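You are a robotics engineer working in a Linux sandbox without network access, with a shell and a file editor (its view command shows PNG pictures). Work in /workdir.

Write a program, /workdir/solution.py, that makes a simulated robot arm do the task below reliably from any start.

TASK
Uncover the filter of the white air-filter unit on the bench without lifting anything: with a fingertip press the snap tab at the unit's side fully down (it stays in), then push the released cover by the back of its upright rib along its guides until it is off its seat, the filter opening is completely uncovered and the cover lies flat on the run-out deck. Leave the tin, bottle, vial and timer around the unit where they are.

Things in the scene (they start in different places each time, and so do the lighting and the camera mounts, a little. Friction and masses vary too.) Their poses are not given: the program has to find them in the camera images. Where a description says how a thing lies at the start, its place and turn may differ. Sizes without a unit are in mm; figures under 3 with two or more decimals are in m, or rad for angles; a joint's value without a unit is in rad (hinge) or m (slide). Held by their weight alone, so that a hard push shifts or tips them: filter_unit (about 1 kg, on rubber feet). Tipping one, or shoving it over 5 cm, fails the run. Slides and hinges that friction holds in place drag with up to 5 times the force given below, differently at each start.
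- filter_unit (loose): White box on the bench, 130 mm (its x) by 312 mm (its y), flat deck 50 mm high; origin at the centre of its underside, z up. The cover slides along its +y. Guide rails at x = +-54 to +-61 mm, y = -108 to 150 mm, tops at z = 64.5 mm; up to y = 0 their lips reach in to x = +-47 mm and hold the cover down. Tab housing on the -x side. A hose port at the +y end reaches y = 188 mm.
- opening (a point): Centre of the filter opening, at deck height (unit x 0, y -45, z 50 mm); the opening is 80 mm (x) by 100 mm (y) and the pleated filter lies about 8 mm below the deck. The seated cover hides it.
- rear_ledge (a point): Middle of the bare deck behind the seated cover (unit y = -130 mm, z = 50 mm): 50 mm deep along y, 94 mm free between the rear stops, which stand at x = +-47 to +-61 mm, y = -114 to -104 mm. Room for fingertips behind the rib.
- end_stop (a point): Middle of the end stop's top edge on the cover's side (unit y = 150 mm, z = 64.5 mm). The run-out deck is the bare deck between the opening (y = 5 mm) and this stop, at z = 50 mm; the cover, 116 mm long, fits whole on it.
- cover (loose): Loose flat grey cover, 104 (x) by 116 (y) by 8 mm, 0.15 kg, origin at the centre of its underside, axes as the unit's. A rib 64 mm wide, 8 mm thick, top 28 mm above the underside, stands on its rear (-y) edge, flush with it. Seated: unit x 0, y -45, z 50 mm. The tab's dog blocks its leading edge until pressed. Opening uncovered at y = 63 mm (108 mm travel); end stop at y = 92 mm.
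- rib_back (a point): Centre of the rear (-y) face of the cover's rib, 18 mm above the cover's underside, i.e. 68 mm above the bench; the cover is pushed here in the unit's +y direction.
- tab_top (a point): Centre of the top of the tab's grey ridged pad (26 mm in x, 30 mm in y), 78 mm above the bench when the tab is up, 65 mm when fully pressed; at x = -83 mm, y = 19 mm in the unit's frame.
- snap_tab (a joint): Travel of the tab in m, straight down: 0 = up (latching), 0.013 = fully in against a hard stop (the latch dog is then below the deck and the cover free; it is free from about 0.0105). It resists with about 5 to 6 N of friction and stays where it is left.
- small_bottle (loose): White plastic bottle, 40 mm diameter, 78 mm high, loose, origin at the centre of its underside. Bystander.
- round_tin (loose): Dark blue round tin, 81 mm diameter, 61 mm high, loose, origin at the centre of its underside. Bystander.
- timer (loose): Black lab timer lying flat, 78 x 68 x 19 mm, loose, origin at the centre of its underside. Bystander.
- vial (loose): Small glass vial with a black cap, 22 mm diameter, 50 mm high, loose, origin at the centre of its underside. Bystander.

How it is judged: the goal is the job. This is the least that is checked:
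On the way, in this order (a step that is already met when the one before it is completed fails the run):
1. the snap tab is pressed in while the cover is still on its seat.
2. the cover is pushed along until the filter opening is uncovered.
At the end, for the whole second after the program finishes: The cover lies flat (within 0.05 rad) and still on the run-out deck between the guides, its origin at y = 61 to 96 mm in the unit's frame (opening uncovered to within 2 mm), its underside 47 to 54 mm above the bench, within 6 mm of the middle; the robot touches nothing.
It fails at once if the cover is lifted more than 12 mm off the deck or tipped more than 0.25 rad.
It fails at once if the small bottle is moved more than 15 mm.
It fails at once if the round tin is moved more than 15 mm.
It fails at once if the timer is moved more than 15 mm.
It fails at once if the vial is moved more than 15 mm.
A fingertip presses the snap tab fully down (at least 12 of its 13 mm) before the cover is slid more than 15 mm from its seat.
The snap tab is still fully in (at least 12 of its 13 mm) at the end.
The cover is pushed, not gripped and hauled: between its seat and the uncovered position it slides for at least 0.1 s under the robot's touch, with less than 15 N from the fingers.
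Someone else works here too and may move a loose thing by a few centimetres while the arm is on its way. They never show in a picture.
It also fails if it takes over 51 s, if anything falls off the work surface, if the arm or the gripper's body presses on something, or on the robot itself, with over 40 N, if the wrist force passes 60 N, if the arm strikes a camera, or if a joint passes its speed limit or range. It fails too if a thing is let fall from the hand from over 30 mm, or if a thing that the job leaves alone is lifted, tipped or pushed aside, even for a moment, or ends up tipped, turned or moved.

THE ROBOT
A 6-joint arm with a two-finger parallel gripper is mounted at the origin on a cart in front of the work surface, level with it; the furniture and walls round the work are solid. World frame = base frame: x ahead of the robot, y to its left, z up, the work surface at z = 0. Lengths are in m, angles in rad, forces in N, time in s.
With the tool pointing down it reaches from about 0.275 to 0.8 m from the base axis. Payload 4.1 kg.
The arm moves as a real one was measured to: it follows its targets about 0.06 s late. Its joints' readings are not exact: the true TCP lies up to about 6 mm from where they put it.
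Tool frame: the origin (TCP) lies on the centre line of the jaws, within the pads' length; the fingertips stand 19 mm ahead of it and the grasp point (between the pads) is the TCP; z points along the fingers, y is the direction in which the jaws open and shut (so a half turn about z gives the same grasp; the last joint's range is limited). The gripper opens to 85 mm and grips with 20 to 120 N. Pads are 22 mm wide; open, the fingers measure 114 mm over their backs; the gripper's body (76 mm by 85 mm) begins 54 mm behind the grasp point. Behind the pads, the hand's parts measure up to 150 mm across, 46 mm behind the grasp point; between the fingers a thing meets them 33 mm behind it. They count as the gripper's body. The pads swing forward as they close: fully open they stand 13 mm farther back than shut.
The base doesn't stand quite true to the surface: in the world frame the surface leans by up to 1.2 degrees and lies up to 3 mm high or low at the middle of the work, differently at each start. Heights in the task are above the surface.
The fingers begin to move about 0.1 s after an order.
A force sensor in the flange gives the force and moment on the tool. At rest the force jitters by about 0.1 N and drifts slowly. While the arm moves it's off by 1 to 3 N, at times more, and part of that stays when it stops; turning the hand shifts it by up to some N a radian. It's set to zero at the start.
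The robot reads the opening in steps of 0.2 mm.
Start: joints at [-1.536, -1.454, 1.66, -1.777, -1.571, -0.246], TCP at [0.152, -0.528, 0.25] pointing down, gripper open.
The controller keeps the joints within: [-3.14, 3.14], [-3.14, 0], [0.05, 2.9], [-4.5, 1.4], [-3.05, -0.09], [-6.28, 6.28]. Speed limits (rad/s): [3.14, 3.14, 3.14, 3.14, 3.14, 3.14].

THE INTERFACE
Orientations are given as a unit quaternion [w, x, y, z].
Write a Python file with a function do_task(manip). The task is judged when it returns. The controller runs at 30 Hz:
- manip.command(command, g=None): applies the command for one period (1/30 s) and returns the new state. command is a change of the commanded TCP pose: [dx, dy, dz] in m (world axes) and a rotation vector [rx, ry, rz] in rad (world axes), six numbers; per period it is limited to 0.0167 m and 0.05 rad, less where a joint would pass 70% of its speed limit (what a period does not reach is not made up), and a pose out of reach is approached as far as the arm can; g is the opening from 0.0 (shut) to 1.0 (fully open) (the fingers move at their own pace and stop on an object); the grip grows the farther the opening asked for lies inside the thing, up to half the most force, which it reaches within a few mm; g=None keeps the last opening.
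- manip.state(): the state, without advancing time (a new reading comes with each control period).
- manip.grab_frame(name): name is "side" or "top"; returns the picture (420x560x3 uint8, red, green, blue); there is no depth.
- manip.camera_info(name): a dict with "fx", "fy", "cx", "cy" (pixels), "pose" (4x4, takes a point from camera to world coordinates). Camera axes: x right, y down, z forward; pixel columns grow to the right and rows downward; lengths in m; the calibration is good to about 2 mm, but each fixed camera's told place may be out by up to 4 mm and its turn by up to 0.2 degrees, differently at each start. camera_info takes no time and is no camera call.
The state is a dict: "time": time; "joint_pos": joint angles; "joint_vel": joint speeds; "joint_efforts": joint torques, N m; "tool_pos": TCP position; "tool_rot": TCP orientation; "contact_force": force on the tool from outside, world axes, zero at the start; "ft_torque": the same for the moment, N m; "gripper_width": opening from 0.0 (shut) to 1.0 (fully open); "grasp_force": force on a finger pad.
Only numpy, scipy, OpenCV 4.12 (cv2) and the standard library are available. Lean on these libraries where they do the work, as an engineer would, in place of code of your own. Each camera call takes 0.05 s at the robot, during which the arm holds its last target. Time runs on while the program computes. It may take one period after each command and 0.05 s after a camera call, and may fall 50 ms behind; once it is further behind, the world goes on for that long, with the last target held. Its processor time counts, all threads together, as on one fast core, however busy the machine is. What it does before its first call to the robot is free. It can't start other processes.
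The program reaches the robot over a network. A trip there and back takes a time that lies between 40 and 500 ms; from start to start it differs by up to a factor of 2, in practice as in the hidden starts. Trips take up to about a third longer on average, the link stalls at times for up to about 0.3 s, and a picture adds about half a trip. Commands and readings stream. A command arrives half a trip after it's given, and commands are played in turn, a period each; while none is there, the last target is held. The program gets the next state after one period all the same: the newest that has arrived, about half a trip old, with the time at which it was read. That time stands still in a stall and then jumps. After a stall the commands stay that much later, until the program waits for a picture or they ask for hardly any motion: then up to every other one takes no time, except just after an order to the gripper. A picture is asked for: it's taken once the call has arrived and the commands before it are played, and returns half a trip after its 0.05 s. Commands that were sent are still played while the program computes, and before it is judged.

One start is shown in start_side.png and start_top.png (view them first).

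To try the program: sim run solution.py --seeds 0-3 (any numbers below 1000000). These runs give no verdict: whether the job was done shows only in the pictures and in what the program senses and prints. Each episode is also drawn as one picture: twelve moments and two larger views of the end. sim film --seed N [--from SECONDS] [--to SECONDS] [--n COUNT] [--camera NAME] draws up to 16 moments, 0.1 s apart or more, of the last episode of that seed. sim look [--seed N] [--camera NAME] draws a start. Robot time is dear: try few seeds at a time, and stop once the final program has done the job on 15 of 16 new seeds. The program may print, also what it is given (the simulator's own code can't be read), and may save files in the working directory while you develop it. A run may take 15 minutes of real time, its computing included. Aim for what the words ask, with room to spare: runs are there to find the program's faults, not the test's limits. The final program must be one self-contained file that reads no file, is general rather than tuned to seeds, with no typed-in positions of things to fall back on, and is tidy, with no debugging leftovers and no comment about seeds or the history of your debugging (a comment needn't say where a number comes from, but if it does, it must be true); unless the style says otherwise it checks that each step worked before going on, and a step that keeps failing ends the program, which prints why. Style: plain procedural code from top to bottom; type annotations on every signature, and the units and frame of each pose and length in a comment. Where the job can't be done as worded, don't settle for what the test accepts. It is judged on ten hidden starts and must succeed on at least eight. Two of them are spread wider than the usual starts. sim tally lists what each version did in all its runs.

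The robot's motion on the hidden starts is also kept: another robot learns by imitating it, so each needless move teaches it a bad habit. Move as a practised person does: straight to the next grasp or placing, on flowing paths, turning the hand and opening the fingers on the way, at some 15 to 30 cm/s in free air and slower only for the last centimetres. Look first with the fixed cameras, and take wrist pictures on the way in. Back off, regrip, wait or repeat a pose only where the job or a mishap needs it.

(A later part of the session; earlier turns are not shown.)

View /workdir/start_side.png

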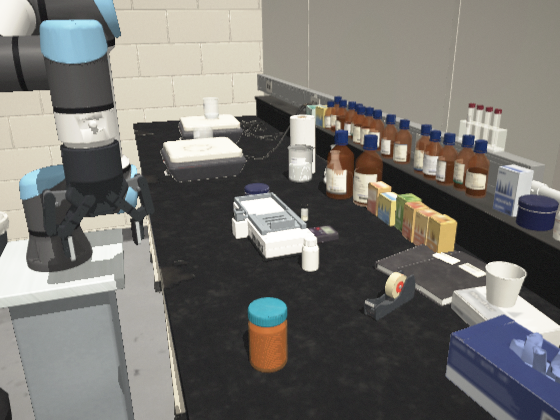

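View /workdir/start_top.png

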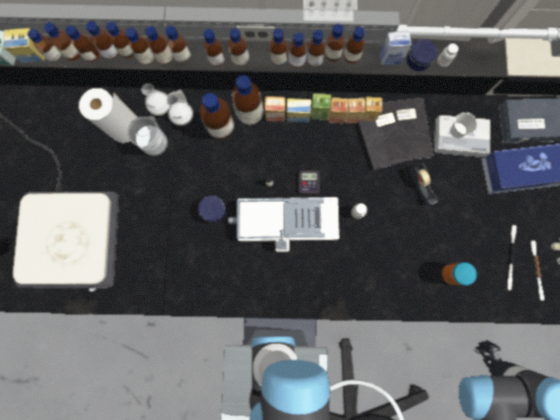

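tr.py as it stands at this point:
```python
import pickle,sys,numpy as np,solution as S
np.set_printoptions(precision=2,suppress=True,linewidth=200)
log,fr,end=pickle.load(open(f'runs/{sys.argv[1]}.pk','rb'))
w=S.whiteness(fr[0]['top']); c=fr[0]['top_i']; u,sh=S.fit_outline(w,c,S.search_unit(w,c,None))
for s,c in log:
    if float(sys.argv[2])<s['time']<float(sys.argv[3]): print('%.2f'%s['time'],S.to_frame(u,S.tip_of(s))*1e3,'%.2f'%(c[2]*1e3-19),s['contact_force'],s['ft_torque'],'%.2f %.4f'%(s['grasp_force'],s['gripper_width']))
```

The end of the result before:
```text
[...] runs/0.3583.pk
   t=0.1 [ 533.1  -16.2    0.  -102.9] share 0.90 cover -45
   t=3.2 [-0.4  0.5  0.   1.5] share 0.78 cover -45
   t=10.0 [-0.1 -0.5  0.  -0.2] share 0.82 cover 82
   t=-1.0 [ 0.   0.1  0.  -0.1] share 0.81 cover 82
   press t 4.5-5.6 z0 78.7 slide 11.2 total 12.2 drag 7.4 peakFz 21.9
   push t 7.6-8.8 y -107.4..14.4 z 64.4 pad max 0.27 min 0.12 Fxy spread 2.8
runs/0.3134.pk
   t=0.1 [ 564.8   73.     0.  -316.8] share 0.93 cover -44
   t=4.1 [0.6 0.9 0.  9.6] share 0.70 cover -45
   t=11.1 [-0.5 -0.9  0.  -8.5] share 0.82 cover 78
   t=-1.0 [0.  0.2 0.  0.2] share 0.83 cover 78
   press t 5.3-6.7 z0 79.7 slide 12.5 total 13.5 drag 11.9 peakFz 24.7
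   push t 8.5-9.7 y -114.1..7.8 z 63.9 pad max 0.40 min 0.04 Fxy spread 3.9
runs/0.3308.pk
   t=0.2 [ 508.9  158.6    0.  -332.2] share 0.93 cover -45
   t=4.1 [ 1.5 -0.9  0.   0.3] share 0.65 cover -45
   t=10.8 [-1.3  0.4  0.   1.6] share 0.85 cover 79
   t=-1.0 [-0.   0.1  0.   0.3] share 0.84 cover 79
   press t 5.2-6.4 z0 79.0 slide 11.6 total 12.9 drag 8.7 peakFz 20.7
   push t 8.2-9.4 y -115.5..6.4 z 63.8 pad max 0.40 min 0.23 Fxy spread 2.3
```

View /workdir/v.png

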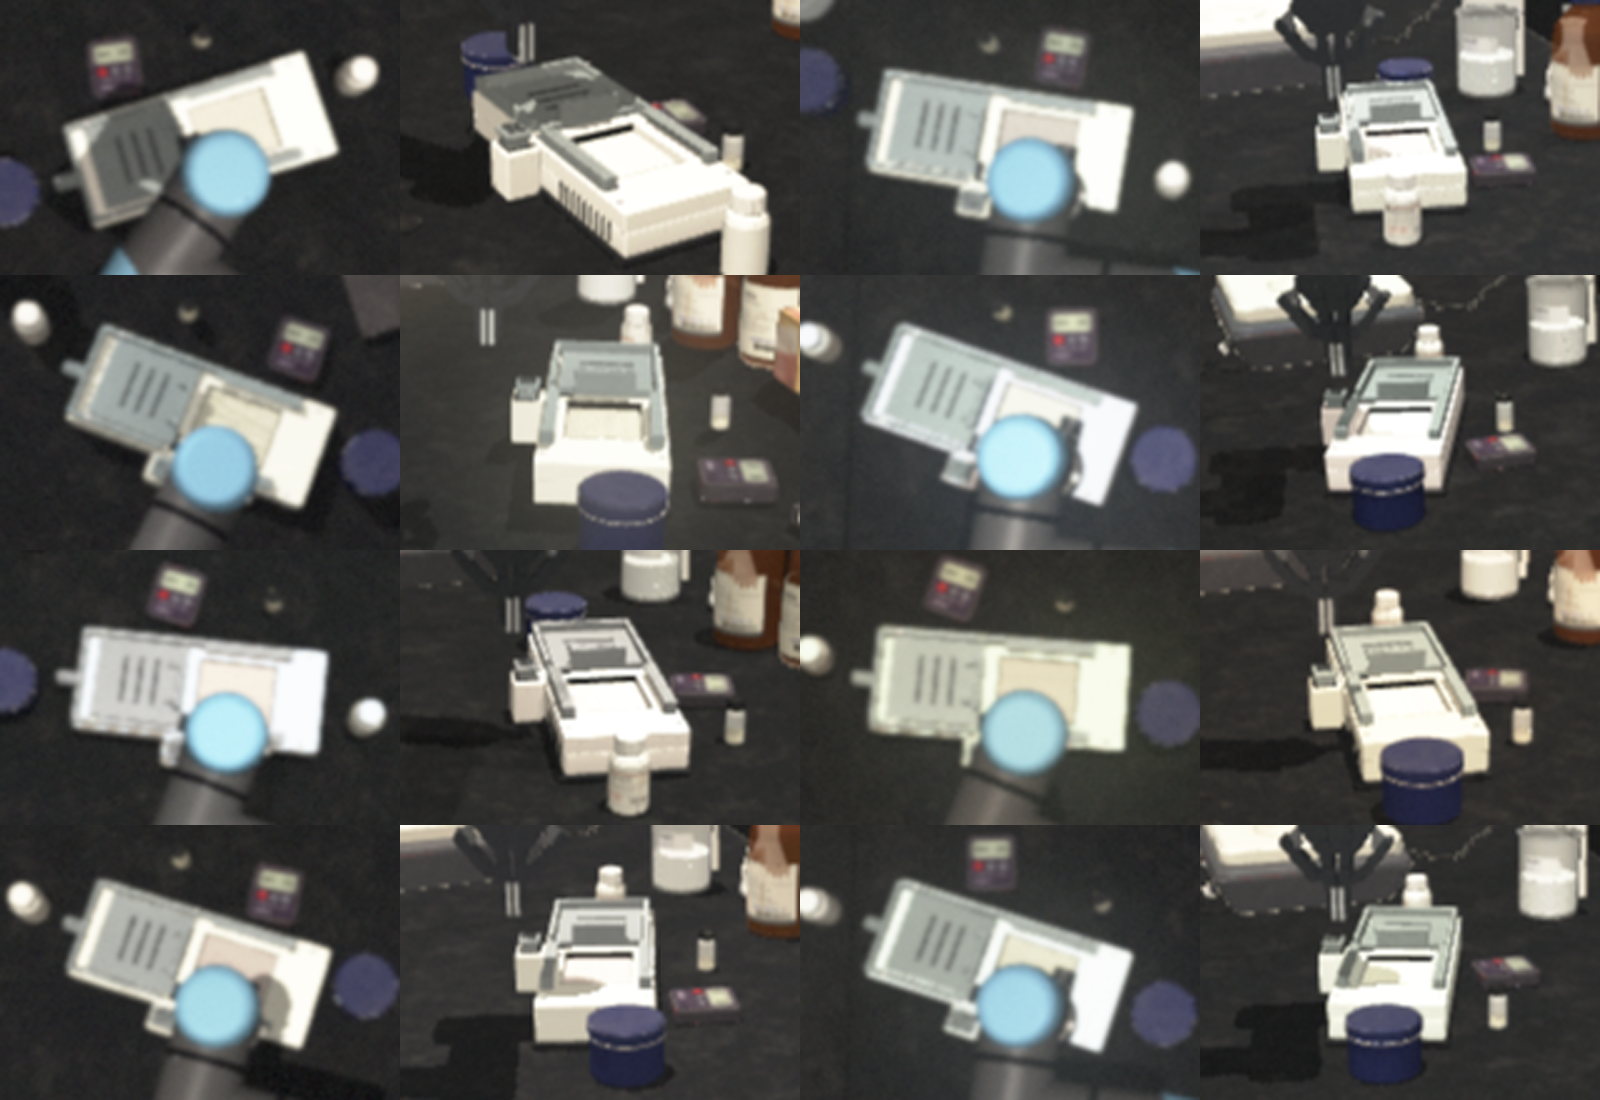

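```bash
cd /workdir; cat > dif.py <<'E'
import pickle,glob,numpy as np,cv2,solution as S,sys,os
T=[];rng=np.random.default_rng(0);worst=[]
for f in sorted(glob.glob('runs/*.pk'),key=os.path.getmtime)[-int(sys.argv[1]):]:
    log,fr,end=pickle.load(open(f,'rb')); c=fr[0]['top_i']; w=S.whiteness(fr[0]['top'])
    u,_=S.fit_outline(w,c,S.search_unit(w,c,None))
    a,b=S.project(c,S.to_world(u,[0,0,.05])).astype(int)
    g=[cv2.getRectSubPix(d['top'],(220,150),(int(a),int(b))).max(2) for d in (fr[0],fr[1],end)]
    T.append(cv2.resize(np.clip(np.dstack(g[::-1])*1.6,0,255).astype(np.uint8),None,fx=1.8,fy=1.8))
    w1=S.whiteness(fr[1]['top']); e=[]
    for k in range(8):
        v,sh=S.fit_outline(w1,c,S.search_unit(w1,c,u+rng.uniform(-1,1,4)*[.055,.055,0,.3])); e.append(np.linalg.norm((v-u)[:2]))
    # whole-picture turns and shifts for the first look
    e2=[]
    for k in range(4):
        ang=rng.uniform(-180,180); M=cv2.getRotationMatrix2D((float(a),float(b)),ang,1); M[:,2]+=rng.uniform(-1,1,2)*[50,12]
        w2=S.whiteness(cv2.warpAffine(fr[0]['top'],M,(560,420),borderMode=cv2.BORDER_REFLECT)); v,sh=S.fit_outline(w2,c,S.search_unit(w2,c,None))
        t0=M@[*S.project(c,S.to_world(u,[-.083,.019,.05])),1]; e2.append((round(float(np.linalg.norm(t0-S.project(c,S.to_world(v,[-.083,.019,.05])))),1),round(sh,2)))
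    print(f,'relook worst mm %.1f'%(max(e)*1e3),e2)
while len(T)%4: T.append(T[0]*0)
cv2.imwrite('v.png',np.vstack([np.hstack(T[i:i+4]) for i in range(0,len(T),4)]))
E
python3 dif.py 16
cat solution.py > fake.py; cat >> fake.py <<'E'

_find=find_unit
def find_unit(manip,last):
    u,w=_find(manip,last)
    if last is None: u=u+np.array([.025,-.03,0,.12])
    print('look',manip.state()['time'],u.round(4)); return u,w
E
sim run fake.py --seeds 20,21
```

View /workdir/v.png

```text
runs/0.3741.pk relook worst mm 0.1 [(0.8, 0.95), (0.6, 0.94), (0.8, 0.91), (0.6, 0.93)]
runs/0.3560.pk relook worst mm 0.3 [(1.4, 0.83), (0.2, 0.92), (0.9, 0.84), (1.9, 0.73)]
runs/0.3576.pk relook worst mm 0.6 [(1.2, 0.94), (0.3, 0.72), (1.5, 0.79), (1.5, 0.9)]
runs/0.3511.pk relook worst mm 0.6 [(2.3, 0.68), (1.6, 0.76), (0.6, 0.8), (1.3, 0.92)]
runs/0.3299.pk relook worst mm 0.5 [(0.5, 0.97), (1.2, 0.93), (0.9, 0.94), (0.1, 0.98)]
runs/0.3300.pk relook worst mm 2.6 [(0.4, 0.9), (1.2, 0.94), (1.2, 0.86), (2.1, 0.96)]
runs/0.3823.pk relook worst mm 0.4 [(1.5, 0.92), (2.2, 0.83), (1.6, 0.87), (2.8, 0.78)]
runs/0.3340.pk relook worst mm 2.9 [(2.6, 0.78), (1.7, 0.73), (1.5, 0.92), (2.2, 0.74)]
runs/0.3401.pk relook worst mm 0.8 [(2.9, 0.89), (0.5, 0.94), (2.7, 0.86), (2.6, 0.88)]
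runs/0.3458.pk relook worst mm 0.6 [(1.6, 0.75), (1.4, 0.72), (2.4, 0.79), (1.4, 0.89)]
runs/0.3583.pk relook worst mm 0.7 [(0.7, 0.79), (1.3, 0.75), (0.7, 0.87), (0.4, 0.79)]
runs/0.3134.pk relook worst mm 1.1 [(0.3, 0.93), (1.7, 0.9), (1.6, 0.91), (3.2, 0.81)]
runs/0.3308.pk relook worst mm 1.8 [(1.9, 0.98), (0.8, 0.89), (1.0, 0.8), (1.4, 0.94)]
seed 20: ran (12.32 s, 0.39 s of it while the program computed)
  peaks (forces smoothed over 0.04 s; joint_speed as a share of its limit): {'wrist_N': 23.81, 'joint_speed': 0.2}
  printed:
    look 0.4167 [ 0.6548 -0.1511  0.      0.1447]
    look 3.375 [ 0.6298 -0.1248  0.      0.0233]
    look 4.15 [ 0.6301 -0.1248  0.      0.0229]
    look 10.975 [ 0.6303 -0.1248  0.      0.0221]
    Filter uncovered: the cover lies at y = 71 mm.
seed 21: ran (11.66 s, 0.21 s of it while the program computed)
  peaks (forces smoothed over 0.04 s; joint_speed as a share of its limit): {'wrist_N': 25.04, 'joint_speed': 0.27}
  printed:
    look 0.2583 [ 0.5781 -0.0752  0.     -0.191 ]
    look 3.125 [ 0.5529 -0.0453  0.     -0.3104]
    look 3.9417 [ 0.553  -0.0445  0.     -0.3102]
    look 10.325 [ 0.5527 -0.0454  0.     -0.3102]
    Filter uncovered: the cover lies at y = 82 mm.
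seed 20 drawn, picture: /workdir/pics/film_25_20.png
seed 21 drawn, picture: /workdir/pics/film_25_21.png
2 run
```

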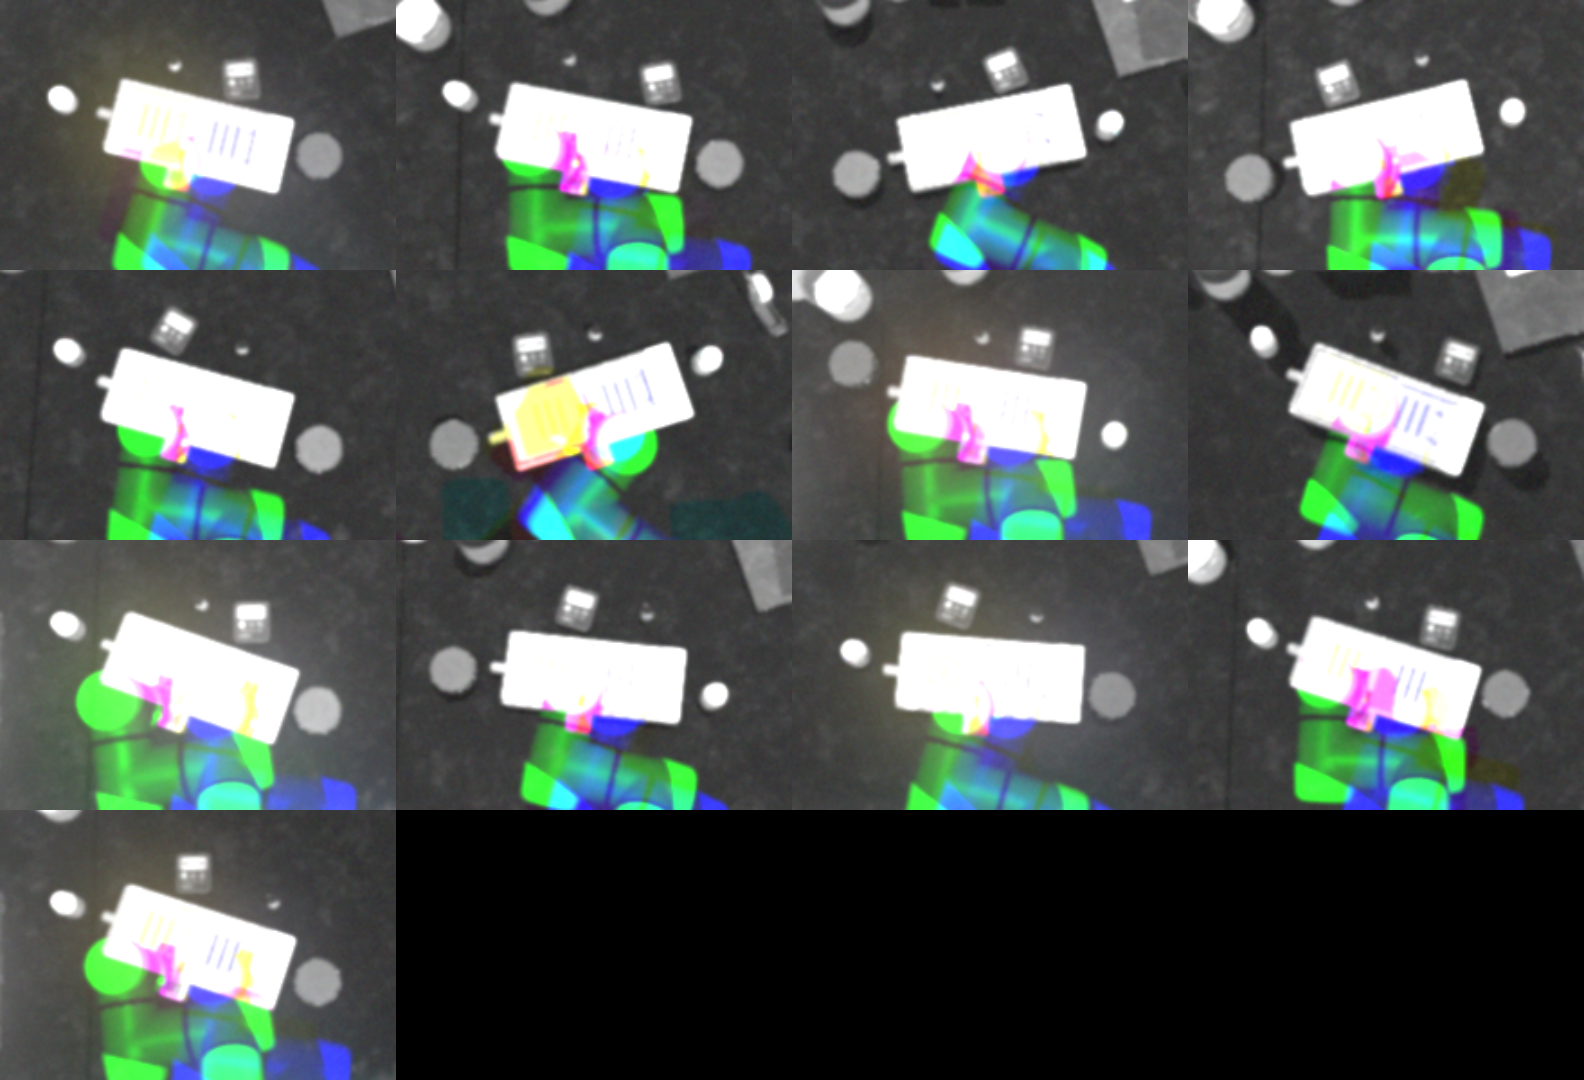

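```bash
cd /workdir; sim run dev.py --seeds 20; python3 rep.py 1; f=$(ls -t runs | head -1); python3 tr.py ${f%.pk} 7 9.3
```

View /workdir/pics/film_25_20.png

```text
seed 20: ran (11.83 s, 0.23 s of it while the program computed)
  peaks (forces smoothed over 0.04 s; joint_speed as a share of its limit): {'wrist_N': 23.86, 'joint_speed': 0.22}
  printed:
    Filter uncovered: the cover lies at y = 71 mm.
    0.3560 t 10.1
seed 20 drawn, picture: /workdir/pics/film_26_20.png
1 run
runs/0.3560.pk
   t=0.1 [ 629.8 -121.1    0.    24.7] share 0.85 cover -44
   t=3.2 [ 0.3 -3.7  0.  -2.8] share 0.79 cover None
   t=10.0 [ 0.1 -0.1  0.  -1.2] share 0.74 cover 71
   t=-1.0 [-0.1  0.   0.  -0.1] share 0.73 cover 71
   press t 4.4-5.7 z0 79.0 slide 11.6 total 12.7 drag 12.0 peakFz 24.5
   push t 7.8-8.7 y -94.4..10.2 z 64.1 pad max 0.17 min 0.09 Fxy spread 1.7
7.01 [  -0.1  -133.88   96.47] 73.84 [1.24 0.06 2.21] [-0.03 -0.03 -0.02] 0.00 0.0000
7.04 [   0.   -133.93   92.49] 70.57 [1.39 0.31 2.42] [-0.02  0.   -0.03] 0.00 0.0000
7.07 [   0.03 -133.91   88.97] 68.11 [1.56 0.11 1.3 ] [-0.01 -0.01  0.  ] 0.00 0.0000
7.11 [  -0.03 -133.81   82.7 ] 66.29 [ 1.    0.26 -0.52] [ 0.01 -0.01  0.  ] 0.00 0.0000
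7.14 [  -0.16 -133.69   77.82] 65.01 [ 1.48  0.02 -0.53] [-0.01 -0.01 -0.01] 0.00 0.0000
7.18 [  -0.24 -133.39   72.83] 64.28 [ 2.1  -0.31 -0.41] [-0.04 -0.01 -0.  ] 0.00 0.0000
7.21 [  -0.3  -132.98   70.34] 64.12 [ 1.84 -0.1  -0.34] [-0.08  0.   -0.02] 0.00 0.0000
7.25 [  -0.32 -131.73   67.29] 64.12 [ 1.47 -0.39 -0.68] [-0.09 -0.02 -0.02] 0.00 0.0000
7.28 [  -0.32 -130.56   65.96] 64.12 [ 1.21  0.03 -0.25] [-0.06 -0.02 -0.01] 0.00 0.0000
7.32 [  -0.34 -127.89   64.46] 64.12 [ 1.15  0.21 -1.37] [-0.05 -0.02 -0.  ] 0.00 0.0000
7.33 [  -0.34 -126.63   64.11] 64.12 [ 1.09  0.57 -1.14] [-0.01 -0.   -0.01] 0.00 0.0000
7.38 [  -0.26 -123.19   63.8 ] 64.12 [0.96 0.3  0.05] [ 0.05 -0.   -0.  ] 0.00 0.0000
7.41 [  -0.18 -121.7    63.87] 64.12 [1.42 0.5  0.16] [ 0.01 -0.01 -0.01] 0.00 0.0000
7.44 [  -0.14 -119.94   63.98] 64.12 [ 1.91  0.26 -0.05] [ 0.   -0.   -0.02] 0.00 0.0000
7.48 [  -0.11 -117.74   64.04] 64.12 [ 1.08 -0.22  1.01] [0.02 0.01 0.  ] 0.00 0.0000
7.52 [  -0.09 -115.96   64.09] 64.12 [ 1.09 -0.03  0.15] [-0.   -0.02  0.02] 0.00 0.0000
7.55 [  -0.08 -114.19   64.11] 64.12 [ 1.49 -0.12 -0.17] [ 0.   -0.   -0.02] 0.00 0.0000
7.58 [  -0.07 -112.44   64.11] 64.12 [ 1.48 -0.48 -0.46] [-0.01 -0.01  0.01] 0.00 0.0000
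7.62 [  -0.07 -110.65   64.12] 64.12 [ 1.85 -0.32 -0.48] [-0.01 -0.01 -0.02] 0.00 0.0000
7.64 [  -0.06 -109.3    64.13] 64.12 [ 1.5  -0.25  0.02] [-0.01 -0.   -0.01] 0.00 0.0000
7.67 [  -0.07 -107.36   64.1 ] 64.12 [ 1.8  -0.53 -0.09] [-0.07 -0.   -0.02] 0.00 0.0000
7.72 [  -0.08 -104.22   64.13] 64.12 [ 0.99 -0.4   0.12] [-0.1  -0.   -0.01] 0.00 0.0000
7.74 [  -0.09 -101.83   64.1 ] 64.12 [ 1.35 -0.36 -0.29] [-0.05  0.04 -0.02] 0.01 0.0000
7.78 [ -0.07 -98.15  64.1 ] 64.12 [ 1.12 -0.51  0.34] [-0.17 -0.   -0.02] 0.17 0.0000
7.80 [ -0.08 -95.2   64.08] 64.12 [ 1.65  0.32 -0.1 ] [-0.05 -0.02 -0.02] 0.09 0.0000
7.84 [ -0.06 -90.13  64.09] 64.12 [ 1.67  0.56 -0.48] [-0.09 -0.01  0.01] 0.15 0.0000
7.88 [ -0.05 -86.05  64.07] 64.12 [ 1.21  0.43 -0.12] [-0.07 -0.01 -0.01] 0.14 0.0000
7.91 [ -0.   -82.04  64.1 ] 64.12 [ 1.38 -0.01  0.16] [-0.08 -0.01 -0.01] 0.14 0.0000
7.93 [  0.   -79.    64.09] 64.12 [ 0.58 -0.11 -0.15] [-0.09 -0.01 -0.  ] 0.14 0.0000
7.98 [  0.02 -72.99  64.08] 64.12 [1.52 0.19 0.44] [-0.08 -0.02 -0.01] 0.14 0.0000
8.02 [  0.04 -68.96  64.1 ] 64.12 [ 1.09  0.3  -0.06] [-0.07 -0.   -0.02] 0.14 0.0000
8.04 [  0.04 -65.97  64.1 ] 64.12 [1.42 0.65 0.12] [-0.09 -0.03 -0.  ] 0.14 0.0000
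8.07 [  0.05 -63.    64.1 ] 64.12 [1.39 0.21 0.46] [-0.07 -0.01 -0.02] 0.14 0.0000
8.11 [  0.05 -58.    64.08] 64.12 [1.18 0.03 0.55] [-0.08  0.02 -0.01] 0.14 0.0000
8.15 [  0.09 -53.    64.11] 64.12 [ 1.94  0.19 -0.1 ] [-0.07 -0.   -0.01] 0.14 0.0000
8.17 [  0.07 -50.97  64.09] 64.12 [1.77 0.29 0.17] [-0.07 -0.02 -0.02] 0.14 0.0000
8.22 [  0.11 -44.99  64.1 ] 64.12 [ 1.64  0.33 -0.11] [-0.08  0.02  0.02] 0.14 0.0000
8.24 [  0.11 -41.99  64.1 ] 64.12 [ 1.3  -0.27  0.14] [-0.05 -0.01 -0.01] 0.14 0.0000
8.26 [  0.12 -40.01  64.11] 64.12 [ 0.67 -0.07 -0.28] [-0.09 -0.02 -0.  ] 0.14 0.0000
8.31 [  0.13 -34.    64.11] 64.12 [ 0.71 -0.59 -0.21] [-0.09 -0.02 -0.  ] 0.14 0.0000
8.32 [  0.13 -31.98  64.08] 64.12 [0.97 0.35 0.56] [-0.07 -0.02  0.  ] 0.14 0.0000
8.38 [  0.14 -26.1   64.08] 64.12 [1.21 0.19 0.49] [-0.07 -0.01 -0.  ] 0.14 0.0000
8.41 [  0.16 -22.15  64.09] 64.12 [ 1.35 -0.17  0.03] [-0.06 -0.01 -0.03] 0.14 0.0000
8.45 [  0.19 -17.31  64.11] 64.12 [ 1.48 -0.52 -0.01] [-0.09 -0.02 -0.01] 0.14 0.0000
8.47 [  0.18 -15.34  64.09] 64.12 [ 1.32 -0.56 -0.05] [-0.09 -0.01 -0.01] 0.14 0.0000
8.52 [ 0.19 -9.47 64.08] 64.12 [ 1.35  0.12 -0.67] [-0.09 -0.01  0.  ] 0.14 0.0000
8.54 [ 0.21 -6.57 64.12] 64.12 [ 0.99 -0.79 -0.59] [-0.07 -0.01 -0.01] 0.14 0.0000
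8.58 [ 0.22 -1.97 64.09] 64.12 [ 0.61 -0.13 -0.46] [ 0.01 -0.01  0.01] 0.11 0.0000
8.62 [ 0.24  1.15 64.11] 64.43 [ 1.    0.19 -0.47] [ 0.06 -0.   -0.02] 0.10 0.0000
8.64 [ 0.3   3.04 64.16] 65.37 [ 1.06  0.89 -0.09] [ 0.03 -0.01  0.01] 0.11 0.0000
8.68 [ 0.26  4.89 64.14] 67.01 [ 1.03  0.41 -0.25] [ 0.05 -0.01 -0.01] 0.11 0.0000
8.71 [ 0.25  5.99 64.12] 69.41 [ 1.25  0.34 -0.39] [ 0.04 -0.01 -0.  ] 0.11 0.0000
8.74 [ 0.23  6.39 64.2 ] 72.63 [ 1.04  0.61 -0.41] [ 0.01 -0.02 -0.02] 0.11 0.0000
8.78 [ 0.16  6.1  64.59] 76.69 [ 1.01  0.35 -0.73] [ 0.05 -0.02 -0.02] 0.00 0.0000
8.81 [ 0.14  5.4  65.54] 81.59 [ 0.98  0.28 -0.78] [ 0.05 -0.01  0.  ] 0.00 0.0000
8.85 [ 0.07  4.14 67.67] 87.27 [ 0.3   0.51 -0.54] [ 0.03 -0.01 -0.02] 0.00 0.0000
8.87 [ 0.06  3.5  68.86] 92.70 [ 0.8   0.22 -0.7 ] [ 0.02 -0.01 -0.01] 0.00 0.0000
8.90 [ 0.02  2.16 71.88] 97.38 [ 0.42  0.42 -0.58] [0.01 0.01 0.  ] 0.00 0.0000
8.95 [ 0.03  0.12 78.02] 101.30 [ 0.73  0.27 -0.87] [-0.03 -0.01 -0.01] 0.00 0.0000
8.98 [ 0.03 -1.13 83.12] 104.51 [ 1.06 -0.08 -0.32] [-0.03 -0.01 -0.  ] 0.00 0.0000
9.02 [ 0.12 -2.16 88.65] 107.47 [ 0.83  0.4  -0.34] [-0.05 -0.02 -0.01] 0.00 0.0000
9.03 [ 0.15 -2.39 89.99] 110.31 [1.06 0.6  0.49] [-0.03 -0.01  0.  ] 0.00 0.0000
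9.08 [ 0.33 -3.49 98.61] 113.10 [1.84 0.71 0.63] [-0.02 -0.04 -0.01] 0.00 0.0000
9.11 [  0.3   -3.73 101.56] 115.79 [ 2.02 -0.28  0.82] [-0.02 -0.05 -0.03] 0.00 0.0000
9.14 [ -0.09  -3.9  104.92] 118.28 [ 2.02 -0.22  0.03] [-0.02 -0.12 -0.01] 0.00 0.0000
9.18 [ -1.55  -3.92 108.6 ] 120.51 [ 1.65  0.43 -0.21] [-0.02 -0.17 -0.01] 0.00 0.0000
9.21 [ -3.12  -3.78 110.58] 122.42 [ 2.61  0.74 -0.08] [-0.03 -0.15 -0.02] 0.00 0.0000
9.25 [ -6.75  -3.42 113.96] 123.95 [ 2.69 -0.01 -0.14] [-0.01 -0.19 -0.03] 0.00 0.0000
9.28 [ -9.71  -3.02 115.88] 125.20 [3.24 0.65 0.25] [-0.04 -0.16 -0.01] 0.00 0.0000
```

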